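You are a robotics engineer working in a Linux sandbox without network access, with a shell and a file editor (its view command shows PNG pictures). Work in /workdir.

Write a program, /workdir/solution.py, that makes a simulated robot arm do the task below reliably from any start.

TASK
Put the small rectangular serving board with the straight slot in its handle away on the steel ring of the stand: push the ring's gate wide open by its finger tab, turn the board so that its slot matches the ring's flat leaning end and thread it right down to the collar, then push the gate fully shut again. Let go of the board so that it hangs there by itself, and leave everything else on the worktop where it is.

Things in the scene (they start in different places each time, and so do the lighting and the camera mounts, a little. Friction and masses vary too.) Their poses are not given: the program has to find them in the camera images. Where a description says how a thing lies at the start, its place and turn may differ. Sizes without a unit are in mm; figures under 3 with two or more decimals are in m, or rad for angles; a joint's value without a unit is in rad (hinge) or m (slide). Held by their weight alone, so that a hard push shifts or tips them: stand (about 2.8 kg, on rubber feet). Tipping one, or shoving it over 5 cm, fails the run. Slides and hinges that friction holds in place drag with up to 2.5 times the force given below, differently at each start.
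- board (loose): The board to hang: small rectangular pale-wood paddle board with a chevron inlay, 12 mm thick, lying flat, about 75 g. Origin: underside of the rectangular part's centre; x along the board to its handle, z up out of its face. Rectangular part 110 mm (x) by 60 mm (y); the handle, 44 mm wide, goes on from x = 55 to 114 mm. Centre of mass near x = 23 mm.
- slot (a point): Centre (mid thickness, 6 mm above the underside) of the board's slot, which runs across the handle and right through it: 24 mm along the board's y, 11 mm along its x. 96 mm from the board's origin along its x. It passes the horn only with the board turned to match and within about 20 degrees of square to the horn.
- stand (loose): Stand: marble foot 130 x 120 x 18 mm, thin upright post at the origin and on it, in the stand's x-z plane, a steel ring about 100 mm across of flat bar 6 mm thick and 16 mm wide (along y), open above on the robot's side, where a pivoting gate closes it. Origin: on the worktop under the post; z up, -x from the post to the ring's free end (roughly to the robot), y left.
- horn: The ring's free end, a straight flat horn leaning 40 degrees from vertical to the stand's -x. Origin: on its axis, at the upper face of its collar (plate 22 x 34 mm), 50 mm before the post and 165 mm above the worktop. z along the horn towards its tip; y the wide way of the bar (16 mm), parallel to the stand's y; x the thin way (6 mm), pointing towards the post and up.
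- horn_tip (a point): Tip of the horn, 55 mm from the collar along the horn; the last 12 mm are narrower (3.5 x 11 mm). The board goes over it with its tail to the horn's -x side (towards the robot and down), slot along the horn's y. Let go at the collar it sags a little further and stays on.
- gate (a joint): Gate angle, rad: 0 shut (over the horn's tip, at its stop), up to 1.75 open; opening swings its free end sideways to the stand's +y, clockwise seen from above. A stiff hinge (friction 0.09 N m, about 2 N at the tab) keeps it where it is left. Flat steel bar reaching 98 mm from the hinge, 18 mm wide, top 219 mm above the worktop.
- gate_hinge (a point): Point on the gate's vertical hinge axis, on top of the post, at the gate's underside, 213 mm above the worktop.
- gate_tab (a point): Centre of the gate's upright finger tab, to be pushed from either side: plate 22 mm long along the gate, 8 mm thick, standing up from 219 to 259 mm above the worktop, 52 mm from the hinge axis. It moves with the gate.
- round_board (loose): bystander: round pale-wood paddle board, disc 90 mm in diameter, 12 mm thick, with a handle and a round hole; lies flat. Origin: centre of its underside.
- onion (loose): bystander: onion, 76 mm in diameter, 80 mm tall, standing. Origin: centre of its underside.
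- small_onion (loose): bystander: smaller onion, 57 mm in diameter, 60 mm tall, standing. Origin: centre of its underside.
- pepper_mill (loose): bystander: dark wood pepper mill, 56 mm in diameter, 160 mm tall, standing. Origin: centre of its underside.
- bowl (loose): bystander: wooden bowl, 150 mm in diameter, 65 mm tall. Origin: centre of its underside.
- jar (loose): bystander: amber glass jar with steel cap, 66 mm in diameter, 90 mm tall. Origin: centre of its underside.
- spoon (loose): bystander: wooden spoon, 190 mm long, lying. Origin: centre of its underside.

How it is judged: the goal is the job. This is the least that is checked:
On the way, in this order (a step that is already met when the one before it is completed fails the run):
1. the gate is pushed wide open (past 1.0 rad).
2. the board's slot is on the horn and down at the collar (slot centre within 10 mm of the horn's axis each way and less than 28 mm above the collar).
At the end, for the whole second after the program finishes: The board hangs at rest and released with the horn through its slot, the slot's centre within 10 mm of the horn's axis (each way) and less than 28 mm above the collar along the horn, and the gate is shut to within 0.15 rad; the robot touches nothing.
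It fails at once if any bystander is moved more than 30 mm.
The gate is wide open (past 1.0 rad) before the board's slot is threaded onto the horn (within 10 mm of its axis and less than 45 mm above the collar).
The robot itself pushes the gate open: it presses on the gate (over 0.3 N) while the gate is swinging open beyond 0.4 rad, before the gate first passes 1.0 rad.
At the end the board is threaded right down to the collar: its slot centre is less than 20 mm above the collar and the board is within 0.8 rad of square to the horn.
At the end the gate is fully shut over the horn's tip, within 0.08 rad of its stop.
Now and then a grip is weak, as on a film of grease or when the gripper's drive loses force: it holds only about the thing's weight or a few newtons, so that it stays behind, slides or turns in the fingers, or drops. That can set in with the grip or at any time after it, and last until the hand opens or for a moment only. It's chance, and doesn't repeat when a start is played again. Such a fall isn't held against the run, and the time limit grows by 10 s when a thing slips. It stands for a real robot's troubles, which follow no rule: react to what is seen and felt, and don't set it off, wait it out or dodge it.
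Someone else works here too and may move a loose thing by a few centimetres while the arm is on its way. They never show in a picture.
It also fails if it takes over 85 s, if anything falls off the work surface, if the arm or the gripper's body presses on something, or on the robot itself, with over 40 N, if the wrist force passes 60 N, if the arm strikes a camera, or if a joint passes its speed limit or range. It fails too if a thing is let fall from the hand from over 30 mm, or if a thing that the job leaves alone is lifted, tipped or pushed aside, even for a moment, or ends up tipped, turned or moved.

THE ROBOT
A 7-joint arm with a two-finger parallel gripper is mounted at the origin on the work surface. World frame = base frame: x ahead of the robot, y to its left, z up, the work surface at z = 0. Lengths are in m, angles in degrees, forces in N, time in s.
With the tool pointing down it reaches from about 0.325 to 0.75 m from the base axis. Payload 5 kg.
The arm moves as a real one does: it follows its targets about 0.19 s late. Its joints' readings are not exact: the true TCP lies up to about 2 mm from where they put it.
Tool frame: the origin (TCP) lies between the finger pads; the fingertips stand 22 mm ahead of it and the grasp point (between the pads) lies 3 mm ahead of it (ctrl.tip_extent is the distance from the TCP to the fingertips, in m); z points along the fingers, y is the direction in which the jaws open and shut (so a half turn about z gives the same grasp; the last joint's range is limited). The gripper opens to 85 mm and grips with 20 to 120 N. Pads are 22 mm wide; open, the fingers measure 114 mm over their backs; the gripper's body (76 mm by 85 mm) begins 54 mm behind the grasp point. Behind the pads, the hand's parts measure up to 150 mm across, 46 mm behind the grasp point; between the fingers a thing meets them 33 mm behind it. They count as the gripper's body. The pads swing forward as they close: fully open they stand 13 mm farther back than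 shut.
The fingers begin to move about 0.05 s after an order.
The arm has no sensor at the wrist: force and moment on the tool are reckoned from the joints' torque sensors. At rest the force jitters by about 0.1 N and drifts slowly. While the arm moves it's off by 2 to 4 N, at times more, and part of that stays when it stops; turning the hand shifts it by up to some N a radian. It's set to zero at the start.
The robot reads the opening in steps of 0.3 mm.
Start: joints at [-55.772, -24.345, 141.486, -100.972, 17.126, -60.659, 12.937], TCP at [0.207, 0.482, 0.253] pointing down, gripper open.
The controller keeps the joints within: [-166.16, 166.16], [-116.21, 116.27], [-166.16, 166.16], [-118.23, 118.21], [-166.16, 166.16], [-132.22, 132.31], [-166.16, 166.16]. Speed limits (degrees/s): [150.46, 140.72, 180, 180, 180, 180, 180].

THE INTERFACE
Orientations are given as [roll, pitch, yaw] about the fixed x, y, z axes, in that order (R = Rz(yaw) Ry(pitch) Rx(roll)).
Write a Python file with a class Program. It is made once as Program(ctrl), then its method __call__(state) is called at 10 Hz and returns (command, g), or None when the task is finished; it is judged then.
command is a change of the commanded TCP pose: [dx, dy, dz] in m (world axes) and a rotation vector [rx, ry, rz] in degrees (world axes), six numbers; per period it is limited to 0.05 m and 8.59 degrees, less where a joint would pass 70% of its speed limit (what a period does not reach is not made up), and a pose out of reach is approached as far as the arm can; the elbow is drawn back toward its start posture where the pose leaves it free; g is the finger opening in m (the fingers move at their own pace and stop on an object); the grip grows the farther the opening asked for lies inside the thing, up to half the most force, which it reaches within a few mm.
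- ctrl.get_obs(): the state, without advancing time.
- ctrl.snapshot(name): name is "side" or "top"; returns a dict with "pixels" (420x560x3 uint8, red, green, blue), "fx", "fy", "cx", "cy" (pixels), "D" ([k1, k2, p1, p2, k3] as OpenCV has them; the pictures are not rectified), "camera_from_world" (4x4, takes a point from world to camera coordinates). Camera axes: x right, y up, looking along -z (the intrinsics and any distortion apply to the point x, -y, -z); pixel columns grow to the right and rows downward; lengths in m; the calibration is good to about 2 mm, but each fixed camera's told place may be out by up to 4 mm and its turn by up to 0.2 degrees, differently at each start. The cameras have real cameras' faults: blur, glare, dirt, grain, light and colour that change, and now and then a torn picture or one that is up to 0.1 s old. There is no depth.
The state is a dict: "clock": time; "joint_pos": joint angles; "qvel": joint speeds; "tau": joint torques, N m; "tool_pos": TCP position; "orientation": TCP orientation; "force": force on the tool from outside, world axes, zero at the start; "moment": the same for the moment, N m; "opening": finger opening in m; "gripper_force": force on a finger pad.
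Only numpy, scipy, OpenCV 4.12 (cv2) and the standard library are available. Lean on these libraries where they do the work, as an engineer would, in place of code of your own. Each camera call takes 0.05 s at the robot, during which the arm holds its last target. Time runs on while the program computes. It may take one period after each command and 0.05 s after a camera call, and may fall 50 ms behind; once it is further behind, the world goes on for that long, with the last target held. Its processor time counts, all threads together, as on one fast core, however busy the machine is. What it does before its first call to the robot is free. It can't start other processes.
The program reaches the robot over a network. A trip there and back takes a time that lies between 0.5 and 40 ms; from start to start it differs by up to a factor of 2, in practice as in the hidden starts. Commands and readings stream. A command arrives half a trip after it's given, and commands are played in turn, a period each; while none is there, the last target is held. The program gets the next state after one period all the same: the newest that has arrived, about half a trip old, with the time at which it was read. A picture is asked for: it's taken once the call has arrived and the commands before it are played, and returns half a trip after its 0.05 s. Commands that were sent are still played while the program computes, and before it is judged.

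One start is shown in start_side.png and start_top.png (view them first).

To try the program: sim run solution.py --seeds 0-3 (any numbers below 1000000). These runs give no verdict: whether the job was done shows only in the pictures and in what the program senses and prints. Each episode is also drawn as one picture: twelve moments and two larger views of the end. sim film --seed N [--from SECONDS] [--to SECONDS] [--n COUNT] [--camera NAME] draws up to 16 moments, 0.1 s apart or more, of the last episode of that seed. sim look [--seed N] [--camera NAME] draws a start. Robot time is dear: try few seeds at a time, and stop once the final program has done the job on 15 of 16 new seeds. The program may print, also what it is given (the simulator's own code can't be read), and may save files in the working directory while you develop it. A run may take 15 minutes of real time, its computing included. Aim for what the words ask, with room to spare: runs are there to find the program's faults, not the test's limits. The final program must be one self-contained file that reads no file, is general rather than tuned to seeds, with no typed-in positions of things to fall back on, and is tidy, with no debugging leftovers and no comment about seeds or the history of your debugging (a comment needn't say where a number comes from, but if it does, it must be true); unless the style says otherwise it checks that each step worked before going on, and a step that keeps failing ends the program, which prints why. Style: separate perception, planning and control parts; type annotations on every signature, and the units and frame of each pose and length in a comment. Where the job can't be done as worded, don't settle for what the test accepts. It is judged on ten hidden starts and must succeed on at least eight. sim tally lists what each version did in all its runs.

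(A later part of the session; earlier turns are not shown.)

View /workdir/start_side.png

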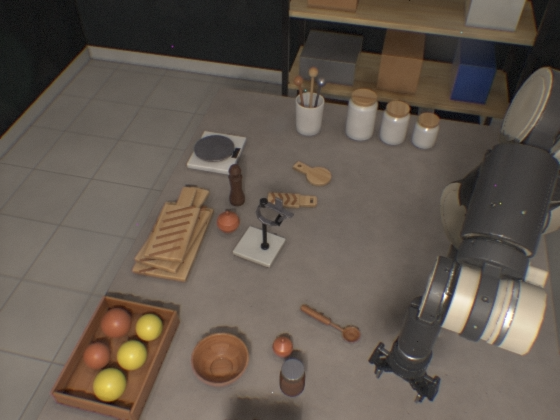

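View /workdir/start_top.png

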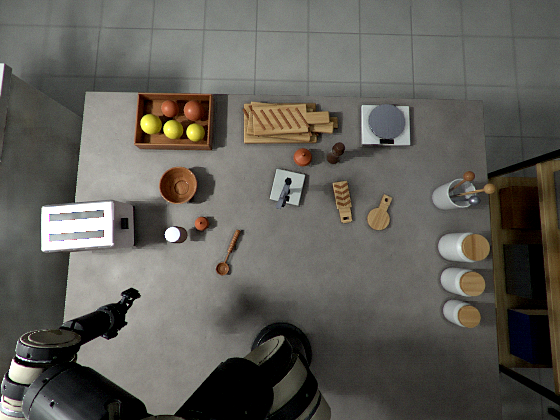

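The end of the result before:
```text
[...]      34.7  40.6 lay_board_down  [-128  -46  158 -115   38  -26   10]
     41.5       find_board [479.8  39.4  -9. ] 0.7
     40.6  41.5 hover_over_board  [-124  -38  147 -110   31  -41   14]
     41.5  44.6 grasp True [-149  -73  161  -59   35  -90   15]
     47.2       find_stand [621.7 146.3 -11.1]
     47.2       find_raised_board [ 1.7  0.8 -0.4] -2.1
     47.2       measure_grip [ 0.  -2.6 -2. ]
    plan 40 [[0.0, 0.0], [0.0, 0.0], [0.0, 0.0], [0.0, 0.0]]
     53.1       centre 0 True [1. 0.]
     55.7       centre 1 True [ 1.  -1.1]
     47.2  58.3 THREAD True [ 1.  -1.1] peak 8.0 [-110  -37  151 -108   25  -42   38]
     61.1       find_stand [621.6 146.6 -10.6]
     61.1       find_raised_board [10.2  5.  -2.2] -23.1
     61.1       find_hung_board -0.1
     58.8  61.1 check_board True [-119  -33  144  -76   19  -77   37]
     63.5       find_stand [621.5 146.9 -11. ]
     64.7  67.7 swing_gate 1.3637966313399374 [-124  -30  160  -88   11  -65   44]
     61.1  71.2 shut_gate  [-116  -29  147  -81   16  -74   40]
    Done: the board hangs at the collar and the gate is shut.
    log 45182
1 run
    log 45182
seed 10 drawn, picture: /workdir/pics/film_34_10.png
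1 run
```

```bash
cd /workdir && python3 dev/tr.py 45182 30.2 31.6 39.2 40.6; sim tally | tail -2; python3 - <<'E'
import pickle,cv2,numpy as np
L=pickle.load(open('dev/runs/45182.pkl','rb'))['looks'];print([l[0] for l in L])
im=[cv2.resize(L[i][1][170:380,200:410] if i!=7 else L[i][1][90:300,110:320],None,fx=2.2,fy=2.2,interpolation=cv2.INTER_CUBIC) for i in(7,8,9,10,11,12)]
cv2.imwrite('dev/z.png',np.vstack([np.hstack(im[:3]),np.hstack(im[3:])])[...,::-1])
E
```

View /workdir/dev/z.png

```text
30.2 grasp [463.  216.2  32.5] [-0.5 -1.1 -9.6] [-0.2 -0.9  0.1] j80.0 o80.0 g0.0
30.3 grasp [462.5 214.7  26.9] [ 0.1  0.4 -4. ] [-1.3  0.1  1.2] j80.0 o80.0 g0.0
30.4 grasp [462.3 214.2  24.1] [ 0.2  0.9 -1.2] [-1.9 -0.9  4.7] j80.0 o80.0 g0.0
30.5 grasp [462.4 214.8  23.5] [ 0.1  0.3 -0.6] [-0.7 -1.1  3.3] j68.0 o80.0 g0.0
30.6 grasp [462.5 215.5  23.6] [ 0.  -0.4 -0.7] [-1.3 -0.8  0.6] j62.0 o76.5 g0.0
30.7 grasp [462.4 215.9  23.5] [ 0.1 -0.9 -0.6] [-2.8 -1.5  1.5] j60.0 o64.6 g0.0
30.8 grasp [462.4 215.8  23.5] [ 0.1 -0.8 -0.6] [-2.3 -0.9  4.4] j59.3 o60.2 g2.0
30.9 grasp [462.6 215.7  23.5] [-0.1 -0.6  0.4] [-3.  -0.1  9.3] j59.3 o59.9 g22.6
31.0 grasp [462.6 215.6  23.5] [-0.1 -0.5  1.4] [-2.8  0.2 11.4] j59.3 o59.9 g23.1
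31.1 grasp [462.7 215.6  23.5] [-0.2 -0.5  1.4] [-3.7 -0.7  9.3] j59.3 o59.9 g23.1
31.2 grasp [462.8 215.9  23.8] [-0.3 -0.8  1.1] [-1.6 -0.9  1.6] j59.3 o59.9 g23.5
31.3 grasp [462.9 216.2  24.4] [-0.4 -1.1  0.5] [-1.4 -0.7 -0.7] j50.0 o59.9 g23.5
31.4 grasp [462.9 216.1  24.9] [-0.3 -1.  -0. ] [-0.8 -1.4 -0.5] j50.0 o59.2 g62.2
31.5 grasp [462.7 215.8  25.1] [-0.2 -0.7 -0.2] [-1.6 -1.4 -1.5] j50.0 o59.2 g62.4
39.3 lay_board_down [480.9  32.8  54.6] [ -2.2  -1.3 -21.9] [-0.   1.3 -0.1] j59.3 o59.5 g43.6
39.4 lay_board_down [482.   31.4  45.2] [ -3.3   0.1 -13.3] [20.8  4.2 53.3] j59.3 o59.5 g46.8
39.5 set_down [480.5  30.4  38.4] [-1.9  1.1 -7.5] [ 8.  -0.8 28.1] j59.3 o59.5 g44.0
39.6 set_down [479.8  30.5  34.3] [-1.1  1.  -5.4] [ 8.9 -2.5 23.6] j59.3 o59.5 g43.0
39.7 set_down [479.5  30.8  32.5] [-0.8  0.7 -6.3] [ 6.4 -3.2 23.8] j59.3 o59.5 g42.9
39.8 set_down [479.6  31.2  31.4] [-0.9  0.3 -7.7] [ 6.7  0.4 19.5] j59.3 o59.5 g42.3
39.9 set_down [479.6  31.5  29.6] [-0.9  0.1 -7.6] [ 6.8 -0.  20.8] j59.3 o59.5 g42.3
40.0 set_down [479.4  31.5  27.1] [-0.7  0.  -5.7] [ 7.5 -0.2 19. ] j59.3 o59.5 g41.8
40.1 set_down [479.1  31.3  24.6] [-0.4  0.3 -3.2] [ 7.4 -0.4 16.5] j59.3 o59.5 g41.3
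40.2 set_down [478.7  31.   22.8] [-0.1  0.5 -1.4] [ 8.1  1.7 17.7] j59.3 o59.5 g41.1
40.3 set_down [478.6  30.9  21.9] [ 0.1  0.7 -0.5] [ 7.6  0.7 17.9] j80.0 o59.5 g41.0
40.4 set_down [478.5  31.   21.7] [ 0.1  0.5 -0.3] [1.6 1.  0.7] j80.0 o63.0 g0.0
40.5 set_down [478.3  31.4  21.5] [ 0.4  0.1 -0.1] [ 1.5  0.3 -0.1] j80.0 o76.9 g0.0
40.6 hover_over_board [478.3  31.4  21.5] [ 2.7 -0.2  7. ] [1.6 0.2 0.2] j80.0 o80.0 g0.0
version 15, dev/dbg.py: 1 runs, on seeds 10; peak wrist force 47 N, highest fall 105 mm, largest shift of a thing to be left alone 0 mm
The program as it stands hasn't run.
['  0.0', '  0.0', '  4.2', ' 12.3', ' 19.0', ' 22.6', ' 22.6', ' 25.0', ' 25.0', ' 28.5', ' 34.7', ' 41.5', ' 47.2', ' 61.1', ' 63.5']
```

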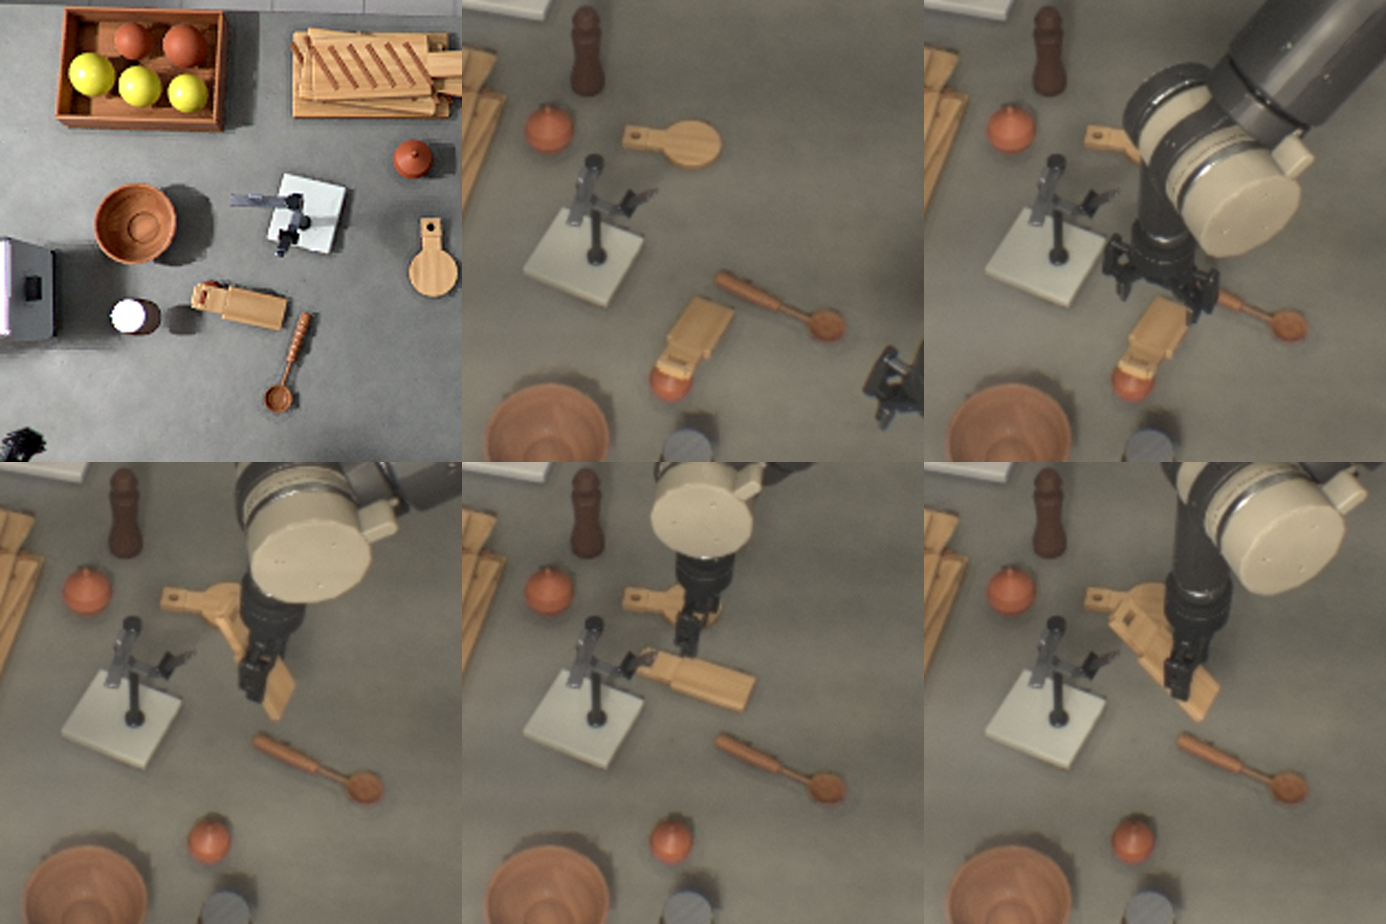

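```bash
cd /workdir && PYTHONPATH=dev python3 - <<'E'
from ed import *
rep("np.radians(np.arange(-6, 130, 6))","np.radians(np.arange(-30, 130, 6))")
rep("float(np.clip(grip.lean - droop, 0, grip.lean))","float(np.clip(grip.lean - droop, 0, np.radians(60)))")
rep('''        arm.jaws = self.LIGHT_JAWS
        yield from arm.move(*((point, arm.NEAR) for point in arc[1:]), settle=False)
        yield from self.set_down(tool)
''','''        yield from self.ease_grip()
        yield from arm.move(*((point, arm.NEAR * 0.6) for point in arc[1:]), settle=False)
        yield from self.set_down(tool)
''')
rep('''    def set_down(self''','''    def ease_grip(self) -> Steps:
        """Loosen the fingers until the board can give way in them."""
        arm = self.arm
        arm.jaws = max(arm.jaws, self.LIGHT_JAWS)
        for _ in range(5):
            yield from arm.wait(3)
            if arm.state["gripper_force"] < 20:
                return
            arm.jaws += 0.0003

    def set_down(self''')
rep('''        arm.jaws = self.LIGHT_JAWS
        yield from arm.move((pose(z=0.0015)''','''        yield from self.ease_grip()
        yield from arm.move((pose(z=0.0015)''')
save()
E
cat > dev/iD.py <<'E'
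def _sd(self):
    for h in np.arange(.045,.036,-.0015):yield from self.arm.step(self.hand(h))
    yield from self.arm.wait(4);return True
Threading.slide_down=_sd
E
dev/go 9 dev/iD.py; tail -3 dev/last.txt
```

```text
seed 9: ran (56.59 s, 2.67 s of it while the program computed)
  peaks (forces smoothed over 0.04 s; joint_speed as a share of its limit): {'wrist_N': 14.97, 'joint_speed': 0.48}; upsets: ['board was moved 22 mm at 12.3 s']
      4.6       find_stand [692.5 192.5   9.8]
      5.9   8.9 swing_gate 0.8969640755094588 [-120  -53  137  -60   34  -69  104]
     12.7       find_board [453.9 -83.4  59.7] 0.75
      9.7  12.7 hover_over_board  [-141  -31  163 -113   15  -41  -47]
     12.7  15.8 grasp True [-127  -59  156 -104   11  -48  -34]
     18.6       find_stand [692.7 192.5   9. ]
     18.6       find_raised_board [-2.4  3.2 -3.2] -0.3
     18.6       measure_grip [-2.5  2.3 -4. ]
    The board has moved in the fingers.
     18.6       staging [463.6 -95.6  63. ] Grip(along=0.01, lean=0.528954663088199, flipped=False)
     22.1  22.4 ease_grip  [-122  -49  150  -98    8  -64  -36]
     24.5  24.8 ease_grip  [-126  -59  154 -105   10  -47  -38]
     18.6  25.9 lay_board_down  [-127  -60  155 -105   11  -46  -38]
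     26.8       find_board [463.8 -96.1  63.2] 0.76
     25.9  26.8 hover_over_board  [-141  -32  159 -112   18  -41  -56]
     26.8  29.9 grasp True [-126  -60  154 -105   12  -46  -39]
     32.8       find_stand [692.5 193.6   9.3]
     32.8       find_raised_board [-3.   3.7 -3.8] -0.4
     32.8       measure_grip [-3.1  2.8 -4.3]
    plan 30 [[0.0, 0.0], [0.0, 0.0], [0.0, 0.0], [0.0, 0.0]]
     38.6       centre 0 True [1.7 0. ]
     40.9       centre 1 True [ 1.7 -2.2]
     32.8  42.0 THREAD True [ 1.7 -2.2] peak 8.7 [-105  -37  138 -108   30  -38    9]
     45.3       find_stand [692.6 192.8   9.1]
     45.3       find_raised_board [ 7.5  4.3 -1.5] -22.6
     45.3       find_hung_board 5.3
     42.5  45.3 check_board True [-128  -47  146  -51   24  -87   17]
     47.7       find_stand [692.5 192.5   9.1]
     48.9  51.9 swing_gate 1.2861470226198435 [-130  -42  161  -67   13  -73   22]
     45.3  55.3 shut_gate  [-127  -42  151  -60   19  -83   19]
    Done: the board hangs at the collar and the gate is shut.
    log 36535
1 run
    log 36535
seed 9 drawn, picture: /workdir/pics/film_35_9.png
1 run
```

```bash
cd /workdir && sim tally | tail -2; python3 dev/tr.py 36535 15.5 16 17.5 18.7| cut -c1-120; cp dev/iD.py dev/iE.py; cat >> dev/iE.py <<'E'
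_fh=Perception.find_hung_board;_n=[0]
def _fh2(self,*a):
    r=_fh(self,*a);_n[0]+=1
    return max(r,.012) if _n[0]==1 else r
Perception.find_hung_board=_fh2
E
dev/go 1 dev/iE.py; tail -3 dev/last.txt;sim tally | tail -2
```

```text
version 16, dev/dbg.py: 1 runs, on seeds 9; peak wrist force 15 N, highest fall 11 mm, largest shift of a thing to be left alone 0 mm
The program as it stands hasn't run.
15.6 grasp [463.9 -66.7  25. ] [-0.5 -0.5  0.1] [ 0.2 -1.1 -2.1] j50.0 o57.6 g57.5
15.7 grasp [463.9 -66.7  25.2] [-0.5 -0.6 -0.1] [ 0.4 -0.8 -1.9] j50.0 o57.0 g63.7
15.8  [463.9 -66.6  25.3] [-0.5 -0.7  7.3] [ 0.3 -0.5 -1.9] j50.0 o57.0 g63.7
15.9  [463.8 -66.7  25.5] [-0.4 -0.6 22.1] [ 0.7  0.2 -1.9] j50.0 o58.9 g24.6
16.0  [462.8 -67.6  27.1] [ 0.5  0.3 42.9] [ 0.1  0.6 -2. ] j50.0 o58.9 g22.8
17.6  [522.2  92.5 269.3] [ 9.7 65.7 -7.3] [-0.9 -1.9 -1.7] j50.0 o58.9 g22.7
17.7  [526.4 118.8 268.9] [  5.9  46.1 -13.3] [-0.9 -2.6 -0.6] j50.0 o58.9 g22.7
17.8  [528.8 140.4 266.9] [  3.4  24.6 -18.6] [-3.  -2.2 -0.1] j50.0 o58.9 g22.7
17.9  [530.3 154.9 263.1] [  2.   10.  -20.1] [-1.9 -1.6 -1.9] j50.0 o58.9 g22.7
18.0  [531.2 162.3 257.6] [  1.1   2.7 -17.6] [-1.4 -1.  -0.3] j50.0 o58.9 g22.7
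18.1  [531.5 164.7 250.5] [  0.8   0.2 -11.6] [-0.6 -2.5 -1.7] j50.0 o58.9 g22.7
18.2  [531.9 164.  244.5] [ 0.4  0.9 -5.6] [-2.3 -0.9 -0.9] j50.0 o58.9 g22.7
18.3  [532.4 163.3 241. ] [-0.1  1.7 -2.1] [-2.2 -2.  -0.4] j50.0 o58.9 g22.7
18.4  [532.5 163.7 239.7] [-0.2  1.2 -0.8] [-2.2 -1.7 -1.4] j50.0 o58.9 g22.7
18.5  [532.4 164.7 239.5] [-0.1  0.3 -0.5] [-1.9 -1.6 -1.8] j50.0 o58.9 g22.7
18.6 lay_board_down [532.2 165.3 239.4] [ 0.  -0.4  7. ] [-1.2 -1.6 -1.1] j50.0 o58.9 g22.7
seed 1: ran (55.57 s, 2.27 s of it while the program computed)
  peaks (forces smoothed over 0.04 s; joint_speed as a share of its limit): {'wrist_N': 19.0, 'joint_speed': 0.47}
      3.5       find_stand [543.9 271.1  15.4]
      4.8   7.8 swing_gate 1.5402112912852317 [-101  -48  132  -74   35  -73  106]
     11.2       find_board [ 561.  -236.5 -126.9] 0.73
      8.6  11.2 hover_over_board  [-159  -49  145  -89   33  -53  102]
     11.2       staging [551.3  15.4  39. ] Grip(along=0.023, lean=np.float64(0.0), flipped=False)
     11.2  14.2 grasp True [-162  -58  151  -89   38  -43   99]
     17.7  18.3 ease_grip  [-138  -49  163  -98   22  -36  -26]
     20.3       find_board [545.3  16.3  39.3] 0.7
     19.4  20.3 hover_over_board  [-133  -41  156  -97   22  -46  -27]
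     20.3  23.7 grasp True [-139  -86  156  -43   16 -104  -15]
     26.5       find_stand [544.  270.8  16. ]
     26.5       find_raised_board [ 0.   2.  -1.6] -0.2
     26.5       measure_grip [-0.1  0.9 -2.5]
    plan 50 [[0.0, 0.0], [0.0, 0.0], [0.0, 0.0], [2.0, 0.0]]
     31.9       centre 0 True [2. 0.]
     34.2       centre 1 True [2.  3.7]
     26.5  35.4 THREAD True [2.  3.7] peak 7.3 [ -95  -35  145 -112   33  -52   14]
     38.2       find_stand [543.8 270.8  15.8]
     38.2       find_raised_board [ 6.5  8.4 -5.2] -22.7
     38.2       find_hung_board 5.9
     38.2  44.6 press_board_down  [-100  -28  141  -84   17  -74   24]
     44.6       find_stand [543.9 270.8  15.9]
     44.6       find_raised_board [ 6.3  8.  -5. ] -22.8
     44.6       find_hung_board 6.4
     35.9  44.6 check_board True [-100  -28  141  -84   17  -74   24]
     47.1       find_stand [543.9 270.7  15.9]
     48.2  51.2 swing_gate 1.956063942052424 [-108  -24  158  -96   10  -62   31]
     44.6  54.2 shut_gate  [-99 -23 145 -90  14 -71  28]
    Done: the board hangs at the collar and the gate is shut.
    log 46033
1 run
    log 46033
seed 1 drawn, picture: /workdir/pics/film_36_1.png
1 run
version 17, dev/dbg.py: 1 runs, on seeds 1; peak wrist force 19 N, highest fall 10 mm, largest shift of a thing to be left alone 0 mm
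The program as it stands hasn't run.
```

```bash
cd /workdir && python3 dev/tr.py 46033 41.0 43.2 | cut -c1-120; python3 dev/tr.py 46033 17.6 19.4 | cut -c1-120; sim film --seed 1 --from 35 --to 44 --n 6; cat dev/big.py
```

```text
41.1 press_board_down [463.5 248.7 216.4] [ 0.2 -0.6 -0.3] [-1.7  0.2  0.8] j28.0 o28.0 g0.0
41.2 press_board_down [463.7 248.6 216.4] [ 1.  -0.2 -1.4] [-1.7 -0.1  1. ] j28.0 o28.0 g0.0
41.3 press_board_down [463.7 248.5 216.4] [ 1.9  0.2 -2.6] [-1.7  0.5  1.3] j28.0 o28.0 g0.0
41.4 press_board_down [463.8 248.5 216.1] [ 2.8  0.5 -3.4] [-2.8  0.3  1.4] j28.0 o28.0 g0.0
41.5 press_board_down [464.5 248.4 215.3] [ 3.   0.8 -3.8] [-3.4  0.7  1.6] j28.0 o28.0 g0.0
41.6 press_board_down [465.7 248.5 214.2] [ 2.6  0.9 -3.9] [-3.   0.   0.5] j28.0 o28.0 g0.0
41.7 press_board_down [466.7 248.7 212.8] [ 2.7  1.1 -3.6] [-4.3 -0.2  0.9] j28.0 o28.0 g0.0
41.8 press_board_down [467.6 248.9 211.4] [ 2.7  1.  -3.4] [-2.7 -1.   2.2] j28.0 o28.0 g0.0
41.9 press_board_down [468.5 249.4 210.4] [ 2.7  0.8 -3.5] [-3.2 -0.2  0.6] j28.0 o28.0 g0.0
42.0 press_board_down [469.4 249.8 209.4] [ 2.7  0.7 -3.7] [-2.7  1.2  1. ] j28.0 o28.0 g0.0
42.1 press_board_down [470.3 250.2 208.4] [ 2.7  0.6 -3.8] [-2.5 -0.3  0.8] j28.0 o28.0 g0.0
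42.2 press_board_down [471.2 250.5 207.2] [ 2.7  0.6 -3.8] [-3.7 -0.3  1.8] j28.0 o28.0 g0.0
42.3 press_board_down [472.1 250.7 206. ] [ 2.8  0.6 -3.7] [-3.6 -0.1  1. ] j28.0 o28.0 g0.0
42.4 press_board_down [473.1 251.  204.8] [ 2.8  0.6 -3.7] [-3.3  0.6  0.9] j28.0 o28.0 g0.0
42.5 press_board_down [474.  251.3 203.7] [ 2.8  0.6 -3.7] [-3.6  0.8 -0.2] j28.0 o28.0 g0.0
42.6 press_board_down [474.9 251.5 202.6] [ 2.8  0.6 -3.7] [-3.7  0.2  0.4] j28.0 o28.0 g0.0
42.7 press_board_down [475.8 251.8 201.4] [ 2.8  0.5 -3.7] [-3.5 -0.  -0.5] j28.0 o28.0 g0.0
42.8 press_board_down [476.8 252.1 200.3] [ 2.8  0.5 -3.7] [-3.4 -2.3 -0.5] j28.0 o28.0 g0.0
42.9 press_board_down [477.7 252.3 199.1] [1.8 0.3 0.4] [-4.5 -0.6 -0.1] j28.0 o28.0 g0.1
43.0 press_board_down [478.6 252.5 198. ] [0.7 0.  7.6] [-4.  -0.3  1.9] j28.0 o28.0 g0.5
43.1 press_board_down [479.3 252.7 197.8] [-0.3 -0.1 16.8] [-4.4 -0.4  0.2] j28.0 o28.0 g0.4
43.2 press_board_down [479.  252.2 200. ] [-0.2  0.2 26.6] [-3.7  1.4 -1.4] j28.0 o28.0 g0.4
17.7 ease_grip [569.2  29.7  32.8] [-0.   0.1 -0.9] [-1.5  0.3 -1.6] j59.3 o58.0 g66.7
17.8 ease_grip [569.6  30.3  33.1] [-0.4 -0.4 -1.2] [-1.3  1.6 -0.1] j59.3 o59.2 g25.4
17.9 ease_grip [569.8  30.5  33.1] [-0.6 -0.7 -1.2] [-1.1  1.4  0.1] j59.3 o59.2 g21.1
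18.0 ease_grip [569.7  30.3  32.7] [-0.5 -0.5 -0.8] [-2.2  0.8 -0.2] j59.6 o59.2 g21.1
18.1 ease_grip [569.6  30.2  32.3] [-0.4 -0.3 -0.4] [-1.8  0.6 -0.5] j59.6 o59.5 g12.9
18.2 ease_grip [569.5  30.1  32.1] [-0.2 -0.2 -0.2] [-1.2 -0.4  0.3] j59.6 o59.5 g12.1
18.3 set_down [569.4  30.1  32.1] [-0.2 -0.2 -1.2] [-1.1 -0.9  0.1] j59.6 o59.5 g12.1
18.4 set_down [569.4  30.1  32.2] [-0.2 -0.3 -3.3] [-1.5 -0.8  0.5] j59.6 o59.5 g12.1
18.5 set_down [569.4  30.2  32. ] [-0.2 -0.4 -5.8] [-2.  -0.7  0.3] j59.6 o59.5 g12.1
18.6 set_down [569.   30.2  31.1] [ 0.2 -0.4 -7.4] [-1.1 -0.2 -0.5] j59.6 o59.5 g12.1
18.7 set_down [569.2  30.2  29.1] [ 0.  -0.4 -7. ] [-0.8 -0.1  0.3] j59.6 o59.5 g12.1
18.8 set_down [569.   30.1  26.4] [ 0.2 -0.2 -5. ] [-0.6 -0.2 -0.7] j59.6 o59.5 g12.1
18.9 set_down [568.8  29.8  23.7] [ 0.4  0.  -2.3] [-1.7 -0.7  0.4] j59.6 o59.5 g12.1
19.0 set_down [568.7  29.6  22. ] [ 0.5  0.2 -0.6] [-0.6 -1.4  0.6] j59.6 o59.5 g12.1
19.1 set_down [568.9  29.7  21.5] [ 0.4  0.1 -0.1] [-0.8 -1.5 -0.2] j80.0 o59.5 g12.1
19.2 set_down [569.2  30.   21.7] [ 0.  -0.1 -0.3] [-1.4 -0.8  1.3] j80.0 o63.3 g0.0
19.3 set_down [569.4  30.2  21.9] [-0.2 -0.3 -0.5] [-0.3 -0.8  0.2] j80.0 o76.9 g0.0
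19.4 hover_over_board [569.5  30.3  22.1] [-0.3 -0.5  6.8] [ 0.1 -0.8  0. ] j80.0 o80.0 g0.0
picture: /workdir/pics/part_1_1.png
import sys,pickle,cv2,numpy as np
L=pickle.load(open('/workdir/dev/runs/%s.pkl'%sys.argv[1],'rb'));t=[]
for k in sys.argv[2:]:
    n,im,uv,faces,hid=L['fits'][int(k)]
    c=(uv.min(0)+uv.max(0))/2;o=np.round(c-40).astype(int);z=im[o[1]:o[1]+80,o[0]:o[0]+80]
    z=cv2.resize(z,None,fx=8,fy=8,interpolation=cv2.INTER_CUBIC);z0=z.copy();q=np.round(((uv-o+.5)*8-.5)*16).astype('i4')
    for sp,l in faces:
        if cv2.contourArea(q[sp],True)<0:cv2.polylines(z,[q[sp]],True,(0,255,0),1,shift=4)
    t.append(np.vstack([z0,z]))
cv2.imwrite('/workdir/dev/z.png',np.hstack(t)[...,::-1])
```

```bash
cd /workdir && PYTHONPATH=dev python3 - <<'E'
from ed import *
rep('''            for _ in range(3):
                view = self.eyes.look()
                self.update_stand(view, (self.eyes.board, on_horn(self.stand, 0, -0.35)))''','''            for seated in (0.010, 0.013, 0.013):  # m; the sag alone lifts the slot about 4 mm off the collar
                view = self.eyes.look()
                self.update_stand(view, (self.eyes.board, on_horn(self.stand, 0, -0.35)))''')
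rep("if height < 0.010:  # the sag alone lifts the slot 5 mm off the collar","if height < seated:")
rep("np.arange(height + 0.012, -0.002, -0.0015)","np.arange(height + 0.012, -0.004, -0.0015)")
rep('arm.state["gripper_force"] < 20','arm.state["gripper_force"] < 24')
save()
E
python3 -m pyflakes solution.py 2>&1 | head; awk 'length>120{print FILENAME":"FNR": "length": "$0}' solution.py; python3 - <<'E'
import ast,re
s=open('/workdir/solution.py').read();t=ast.parse(s)
names=set()
for n in ast.walk(t):
    if isinstance(n,(ast.FunctionDef,ast.ClassDef)):names.add(n.name)
    if isinstance(n,ast.Name) and n.id.isupper():names.add(n.id)
    if isinstance(n,ast.FunctionDef):
        if n.returns is None or any(a.annotation is None and a.arg!='self' for a in n.args.args+n.args.kwonlyargs):print('untyped',n.name)
print([n for n in names if len(re.findall(r'\b'+n+r'\b',s))<2])
E
sed -n 72,115p solution.py; sed -n '/^class Job/,/# The gate/p' solution.py
```

```text
solution.py:571: 122:         sideways, rise, _ = np.linalg.solve(np.column_stack([horn[:3, 1], horn[:3, 2], board[:3, 3] - view.eye]), seen[0])
solution.py:636: 124:     tool[:3, :3] = Rotation.from_rotvec(lean * np.array([-place[1, 3], place[0, 3], 0]) / radius).as_matrix() @ tool[:3, :3]
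solution.py:673: 122: HANGING_GRIPS = [Grip(along, np.radians(lean)) for along, lean in ((0.010, 30), (-0.008, 40), (-0.034, 50), (-0.049, 55))]
solution.py:779: 122:         shifts = [(0, 0)] + [(d * np.cos(a), d * np.sin(a)) for d in (0.03, 0.06, 0.09) for a in np.arange(8) * np.pi / 4]
solution.py:832: 125:         gaps = self.clearance(tools, self.HAND), self.clearance(tools @ inv(grip.tool()), self.BOARD * [1, 1, 1, 0.6]) + 0.01
solution.py:860: 122:     length = np.linalg.norm(legs[:, :3] * np.column_stack([np.ones(len(legs)), nodes[1:, 0], np.ones(len(legs))]), axis=1)
solution.py:1311: 121:             leading_corner = transform(on_horn(self.stand, at, -0.3), np.array([SLOT[0, 3] + 0.004, 0, BOARD_THICKNESS]))
['Program', '__call__']
    """An outline (mm) at height z (mm) as 3D points in m."""
    return np.column_stack([outline, np.full(len(outline), z)]) / 1000


inv = np.linalg.inv
POINT_DOWN = np.diag([1.0, -1.0, -1.0, 1.0])  # tool frame in a frame whose z points up

FOOT_CENTRE = np.array([0.020, 0.0])  # of the stand's foot, along the stand's x and y
FOOT_SPAN = np.array([0.065, 0.060])  # its half size
FOOT_HEIGHT = 0.018
HORN = pose(-0.050, 0, 0.165, pitch=np.radians(-40))  # in the stand frame
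HORN_LENGTH = 0.055  # collar to tip, along the horn's z
HORN_SHOULDER = 0.043  # where the narrow tip begins, along the horn's z
TAB_RADIUS = 0.063  # hinge axis to the tab's outer edge
TAB_HALF_THICKNESS = 0.004
GATE_TOP = 0.219  # above the worktop

SLOT = pose(0.096, 0, 0.006)  # in the board frame
BOARD_WIDTH = 0.060
BOARD_THICKNESS = 0.012
BOARD_END = 0.114  # handle's end, along the board's x
BOARD_CENTRE = 0.023  # centre of mass, along the board's x
BOARD_OUTLINE = [(-55, -30), (55, -30), (55, -22), (109, -22), (114, -15),
                 (114, 15), (109, 22), (55, 22), (55, 30), (-55, 30)]
SLOT_OUTLINE = rectangle(90.5, 101.5, 12)
CHEVRONS = [[(x - 12, -27), (x - 2, -27), (x + 11, -1), (x + 11, 1), (x - 2, 27), (x - 12, 27), (x + 1, 0)]
            for x in (-37, -13, 11, 35)]
ROUND_BOARD_OUTLINES = [disc(46), rectangle(0, 104, 15)]

PAD_HALF_WIDTH = 0.011
TIP_AHEAD_ON_BOARD = 0.0174  # TCP to the fingertips with the jaws at the board's width
TIP_AHEAD_ON_TAB = 0.0205  # the same with the jaws at GATE_GAP


def on_horn(stand: Array, height: float, tilt: float, roll: float = 0, offset: Sequence[float] = (0, 0)) -> Array:
    """Board pose with its underside `height` (m) above the collar, along the horn.

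    It lies `tilt` flatter than square to the horn and is turned by `roll` about its own length.
    `offset` (m) moves the slot along the horn's x and y.
    """
    return stand @ HORN @ pose(*offset, height + SLOT[2, 3], roll, tilt) @ inv(SLOT)


# --------------------------------------------------------------------------- perception
class Job:
    """The task, step by step; each step checks its result."""

    APPROACH_JAWS = 0.080  # openings, m
    LIGHT_JAWS = 0.0593
    FIRM_JAWS = 0.050
    TRAVEL_HEIGHT = 0.32  # TCP height at which the fingers clear everything
    ATTEMPTS = 4

    def __init__(self, arm: Arm, eyes: Perception) -> None:
        self.arm, self.eyes = arm, eyes
        self.gate_angle = 0.0
        self.out_of_the_way = arm.tool.copy()  # TCP pose from which both cameras see everything
        self.stand, self.board, self.obstacles = eyes.survey(self.gate_angle)

    def run(self) -> Steps:
        yield from self.open_gate()
        for _ in range(self.ATTEMPTS):
            try:
                grip = choose_grip(self.stand)
                yield from self.take_board(grip)
                if not (yield from self.hang_board(grip)):
                    continue
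            except BoardLost:
                print("The board slipped out of the fingers.")
            if (yield from self.check_board()):
                break
        else:
            raise TaskError("the board would not stay in the fingers until it was on the horn")
        yield from self.shut_gate()

    # Looking

    def hand_part(self) -> Part:
        return self.eyes.hand, self.arm.tool

    def stand_part(self) -> Part:
        return stand_mesh(self.gate_angle), self.stand

    def update_stand(self, view: View, *occluders: Part) -> float:
        """Find the stand again; returns how far (m) its horn has moved."""
        found = self.eyes.find_stand(view, self.gate_angle, self.stand, [self.hand_part(), *occluders])
        if found is None:
            raise TaskError("the stand is no longer to be seen")
        moved = np.linalg.norm(((found - self.stand) @ HORN)[:3, 3])
        self.stand = found
        return float(moved)

    def survey_again(self) -> Steps:
        """Take the arm out of both cameras' way and find everything anew."""
        arm = self.arm
        arm.jaws = self.APPROACH_JAWS
        aside = pose(z=self.TRAVEL_HEIGHT - self.out_of_the_way[2, 3]) @ self.out_of_the_way
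        yield from arm.move((self.raised(self.TRAVEL_HEIGHT), arm.CARRY), (aside, arm.FAST), settle=False)
        self.stand, self.board, self.obstacles = self.eyes.survey(self.gate_angle)

    def raised(self, height: float) -> Array:
        """The commanded TCP pose, lifted to at least `height`."""
        return pose(z=max(height - self.arm.target[2, 3], 0)) @ self.arm.target

    # The gate
```

```bash
cd /workdir && PYTHONPATH=dev python3 - <<'E'
from ed import *
rep('''        sideways, rise, _ = np.linalg.solve(np.column_stack([horn[:3, 1], horn[:3, 2], board[:3, 3] - view.eye]), seen[0])
''','''        directions = np.column_stack([horn[:3, 1], horn[:3, 2], board[:3, 3] - view.eye])
        sideways, rise, _ = np.linalg.solve(directions, seen[0])
''')
rep('''    tool[:3, :3] = Rotation.from_rotvec(lean * np.array([-place[1, 3], place[0, 3], 0]) / radius).as_matrix() @ tool[:3, :3]
''','''    tangent = np.array([-place[1, 3], place[0, 3], 0]) / radius
    tool[:3, :3] = Rotation.from_rotvec(lean * tangent).as_matrix() @ tool[:3, :3]
''')
rep("np.radians(lean)) for along, lean in ((0.010","np.radians(lean))\n                 for along, lean in ((0.010")
rep('''        shifts = [(0, 0)] + [(d * np.cos(a), d * np.sin(a)) for d in (0.03, 0.06, 0.09) for a in np.arange(8) * np.pi / 4]
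''','''        shifts = [(0, 0), *np.vstack([disc(radius) for radius in (30, 60, 90)]) / 1000]  # m, world
''')
rep('''        gaps = self.clearance(tools, self.HAND), self.clearance(tools @ inv(grip.tool()), self.BOARD * [1, 1, 1, 0.6]) + 0.01
        return all(gap.min() >= min(0, gap[0] - 0.003) for gap in gaps)''','''        hand_gap = self.clearance(tools, self.HAND)
        board_gap = self.clearance(tools @ inv(grip.tool()), self.BOARD * [1, 1, 1, 0.6]) + 0.01  # it is flat
        return all(gap.min() >= min(0, gap[0] - 0.003) for gap in (hand_gap, board_gap))''')
rep('''    length = np.linalg.norm(legs[:, :3] * np.column_stack([np.ones(len(legs)), nodes[1:, 0], np.ones(len(legs))]), axis=1)
''','''    length = np.linalg.norm([legs[:, 0], legs[:, 1] * nodes[1:, 0], legs[:, 2]], axis=0)
''')
rep('''            leading_corner = transform(on_horn(self.stand, at, -0.3), np.array([SLOT[0, 3] + 0.004, 0, BOARD_THICKNESS]))
''','''            """TCP pose whose fingertips' edge touches the board when it is `at` (m) above the collar."""
            leading_corner = (on_horn(self.stand, at, -0.3) @ SLOT @ pose(0.004, 0, BOARD_THICKNESS / 2))[:3, 3]
''')
rep('''        """Find the stand again; returns how far (m) its horn has moved."""''','''        """Find the stand again; returns how far (m) its horn has moved. If hidden, it is where it was last seen."""''')
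rep('''            raise TaskError("the stand is no longer to be seen")
''','''            print("The stand is hidden in this picture.")
            return 0.0
''')
between('FOOT_CENTRE = ','BOARD_OUTLINE = ','''FOOT_CENTRE = np.array([0.020, 0.0])  # of the stand's foot, m along the stand's x and y
FOOT_SPAN = np.array([0.065, 0.060])  # its half size, m
FOOT_HEIGHT = 0.018  # m above the worktop
HORN = pose(-0.050, 0, 0.165, pitch=np.radians(-40))  # m and rad, in the stand frame
HORN_LENGTH = 0.055  # collar to tip, m along the horn's z
HORN_SHOULDER = 0.043  # where the narrow tip begins, m along the horn's z
TAB_RADIUS = 0.063  # hinge axis to the tab's outer edge, m
TAB_HALF_THICKNESS = 0.004  # m
GATE_TOP = 0.219  # m above the worktop

SLOT = pose(0.096, 0, 0.006)  # m, in the board frame
BOARD_WIDTH = 0.060  # m along the board's y
BOARD_THICKNESS = 0.012  # m along the board's z
BOARD_END = 0.114  # handle's end, m along the board's x
BOARD_CENTRE = 0.023  # centre of mass, m along the board's x
# Outlines: mm, in the x-y plane of the thing's own frame.
''')
between('PAD_HALF_WIDTH = ','def on_horn','''PAD_HALF_WIDTH = 0.011  # m along the tool's x
TIP_AHEAD_ON_BOARD = 0.0174  # TCP to the fingertips with the jaws at the board's width, m along the tool's z
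TIP_AHEAD_ON_TAB = 0.0205  # the same with the jaws at GATE_GAP


''')
rep("TEMPLATE_CELLS = 27  # half size of their templates","TEMPLATE_CELLS = 27  # half size of their templates, cells")
rep("# how far a thing is sought from where it was, m","# how far a thing is sought from where it was, m along the world's x and y")
rep("# middle of the board's templates along its x","# middle of the board's templates, m along its x")
rep("# and that joint's axis, in the frame of the joint before; then the offset to the TCP.","# (m) and that joint's axis, in the frame of the joint before; then the offset to the TCP.")
rep("WRIST_TO_TCP = 0.351\n","WRIST_TO_TCP = 0.351  # m along the tool's z\n")
rep("# jaw opening while the fingers straddle the tab","# jaw opening while the fingers straddle the tab, m")
rep("# angle to which the gate is opened","# angle to which the gate is opened, rad")
rep("# TCP height at which the fingers clear everything","# TCP height at which the fingers clear everything, m above the worktop")
rep("# TCP height at which the side camera sees under the hand, m","# TCP height at which the side camera sees under the hand, m above the worktop")
rep("self.tool = pose(*state[\"tool_pos\"])  # measured TCP pose","self.tool = pose(*state[\"tool_pos\"])  # measured TCP pose, m, world")
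rep("# commanded TCP pose\n","# commanded TCP pose, m, world\n")
rep("self.stand, self.board, self.obstacles = eyes.survey(self.gate_angle)","self.stand, self.board, self.obstacles = eyes.survey(self.gate_angle)  # poses: m, world")
rep("        self.gate_angle = 0.0\n        self.out","        self.gate_angle = 0.0  # rad\n        self.out")
rep('''class Program:
''','''class Program:
    """Plays the job one control period at a time."""

''')
save()
E
awk 'length>120{print FILENAME":"FNR": "length}' solution.py; OMP_NUM_THREADS=1 python3 dev/off.py | grep -v gaps | cut -c1-170 | head -4; sim run solution.py --seeds 100-103
```

```text
0 [659.9  17.6 -16.8] [ 519.  -153.8  -77.9] 40 [[0, 0], [0, 0], [0, 0], [0, 0]] False [ 454.7 -174.5  -21. ] 0.0 False [0.    0.041 0.157] [1.984 0.087 0.384]
1 [543.9 271.2  15.3] [ 560.9 -236.  -126.9] 50 [[0, 0], [0, 0], [0, 0], [1, -3]] False [551.3  15.4  39. ] 0.0 False [ 0.     0.035 -0.25 ] [1.958 0.117 0.338]
2 [508.3   7.2 -14. ] [ 495.3 -274.3 -129.4] 55 [[7, -6], [10, -15], [12, -15], [14, -15]] False [ 426.6 -163.8  -21. ] 0.0 False [0.014 0.026 0.161] [1.839 0.1   0.295]
3 [491.4 192.6   2.5] [ 561.1 -286.1  120.6] 55 [[3, -3], [6, -9], [7, -12], [8, -15]] False [ 504.3 -281.5   81. ] 0.0 False [ 0.     0.047 -0.759] [1.138 0.066 0.187]
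seed 100: ran (56.29 s, 3.05 s of it while the program computed)
  peaks (forces smoothed over 0.04 s; joint_speed as a share of its limit): {'wrist_N': 16.83, 'joint_speed': 0.62}
  printed:
    The board slipped out of the fingers.
    Done: the board hangs at the collar and the gate is shut.
seed 101: ran (54.63 s, 3.53 s of it while the program computed)
  peaks (forces smoothed over 0.04 s; joint_speed as a share of its limit): {'wrist_N': 7.01, 'joint_speed': 0.69}
  printed:
    Done: the board hangs at the collar and the gate is shut.
seed 102: ran (45.68 s, 2.04 s of it while the program computed)
  peaks (forces smoothed over 0.04 s; joint_speed as a share of its limit): {'wrist_N': 8.74, 'joint_speed': 0.68}; upsets: ['board was moved 26 mm at 11.7 s']
  printed:
    Done: the board hangs at the collar and the gate is shut.
seed 103: ran (52.95 s, 2.6 s of it while the program computed)
  peaks (forces smoothed over 0.04 s; joint_speed as a share of its limit): {'wrist_N': 27.85, 'joint_speed': 0.44}; upsets: ['board was moved 18 mm at 12.2 s']
  printed:
    Done: the board hangs at the collar and the gate is shut.
seed 100 drawn, picture: /workdir/pics/film_40_100.png
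seed 101 drawn, picture: /workdir/pics/film_40_101.png
seed 102 drawn, picture: /workdir/pics/film_40_102.png
seed 103 drawn, picture: /workdir/pics/film_40_103.png
4 run
```

```bash
cd /workdir && cat > dev/ends.py <<'E'
import sys,glob,cv2,numpy as np
t=[]
for s in sys.argv[1:]:
    f=max(glob.glob(f'/workdir/pics/film_*_{s}.png'),key=lambda n:int(n.split('_')[-2]));im=cv2.imread(f)[675:]
    a=cv2.resize(im[190:370,600+200:600+380],None,fx=2.2,fy=2.2,interpolation=cv2.INTER_CUBIC);b=cv2.resize(im[130:310,190:370],None,fx=2.2,fy=2.2,interpolation=cv2.INTER_CUBIC)
    cv2.putText(a,s,(5,20),0,.7,(0,255,255),2);t.append(np.vstack([a,b]))
cv2.imwrite('/workdir/dev/z.png',np.hstack(t))
E
python3 dev/ends.py 100 101 102 103; sim tally | tail -2
```

View /workdir/dev/z.png

```text
version 17, dev/dbg.py: 1 runs, on seeds 1; peak wrist force 19 N, highest fall 10 mm, largest shift of a thing to be left alone 0 mm
version 18, solution.py as it stands: 4 runs, on seeds 100-103; peak wrist force 28 N, highest fall 2 mm, largest shift of a thing to be left alone 0 mm
```

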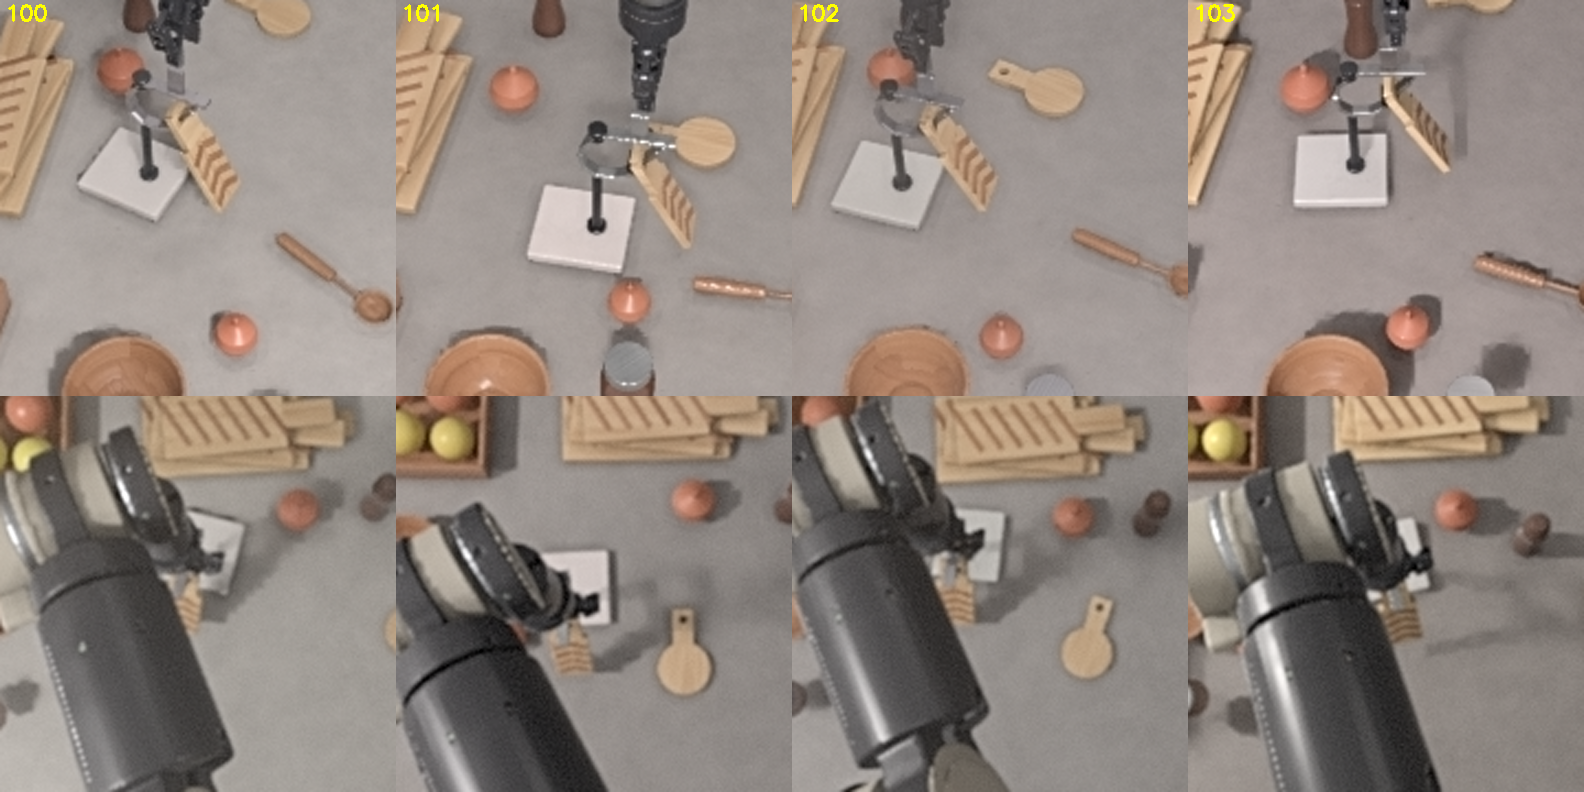

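```bash
cd /workdir && sim run solution.py --seeds 104-107 | grep -v drawn; python3 dev/ends.py 104 105 106 107; sim tally | tail -1
```

View /workdir/dev/z.png

```text
seed 104: ran (49.14 s, 2.3 s of it while the program computed)
  peaks (forces smoothed over 0.04 s; joint_speed as a share of its limit): {'wrist_N': 22.97, 'joint_speed': 0.53}
  printed:
    Done: the board hangs at the collar and the gate is shut.
seed 105: ran (52.31 s, 2.33 s of it while the program computed)
  peaks (forces smoothed over 0.04 s; joint_speed as a share of its limit): {'wrist_N': 27.31, 'joint_speed': 0.61}; upsets: ['board was moved 29 mm at 11.7 s']
  printed:
    Done: the board hangs at the collar and the gate is shut.
seed 106: ran (51.38 s, 2.73 s of it while the program computed)
  peaks (forces smoothed over 0.04 s; joint_speed as a share of its limit): {'wrist_N': 15.18, 'joint_speed': 0.6}
  printed:
    Done: the board hangs at the collar and the gate is shut.
seed 107: ran (50.9 s, 2.39 s of it while the program computed)
  peaks (forces smoothed over 0.04 s; joint_speed as a share of its limit): {'wrist_N': 18.8, 'joint_speed': 0.42}
  printed:
    Done: the board hangs at the collar and the gate is shut.
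4 run
version 18, solution.py as it stands: 8 runs, on seeds 100-107; peak wrist force 28 N, highest fall 2 mm, largest shift of a thing to be left alone 0 mm
```

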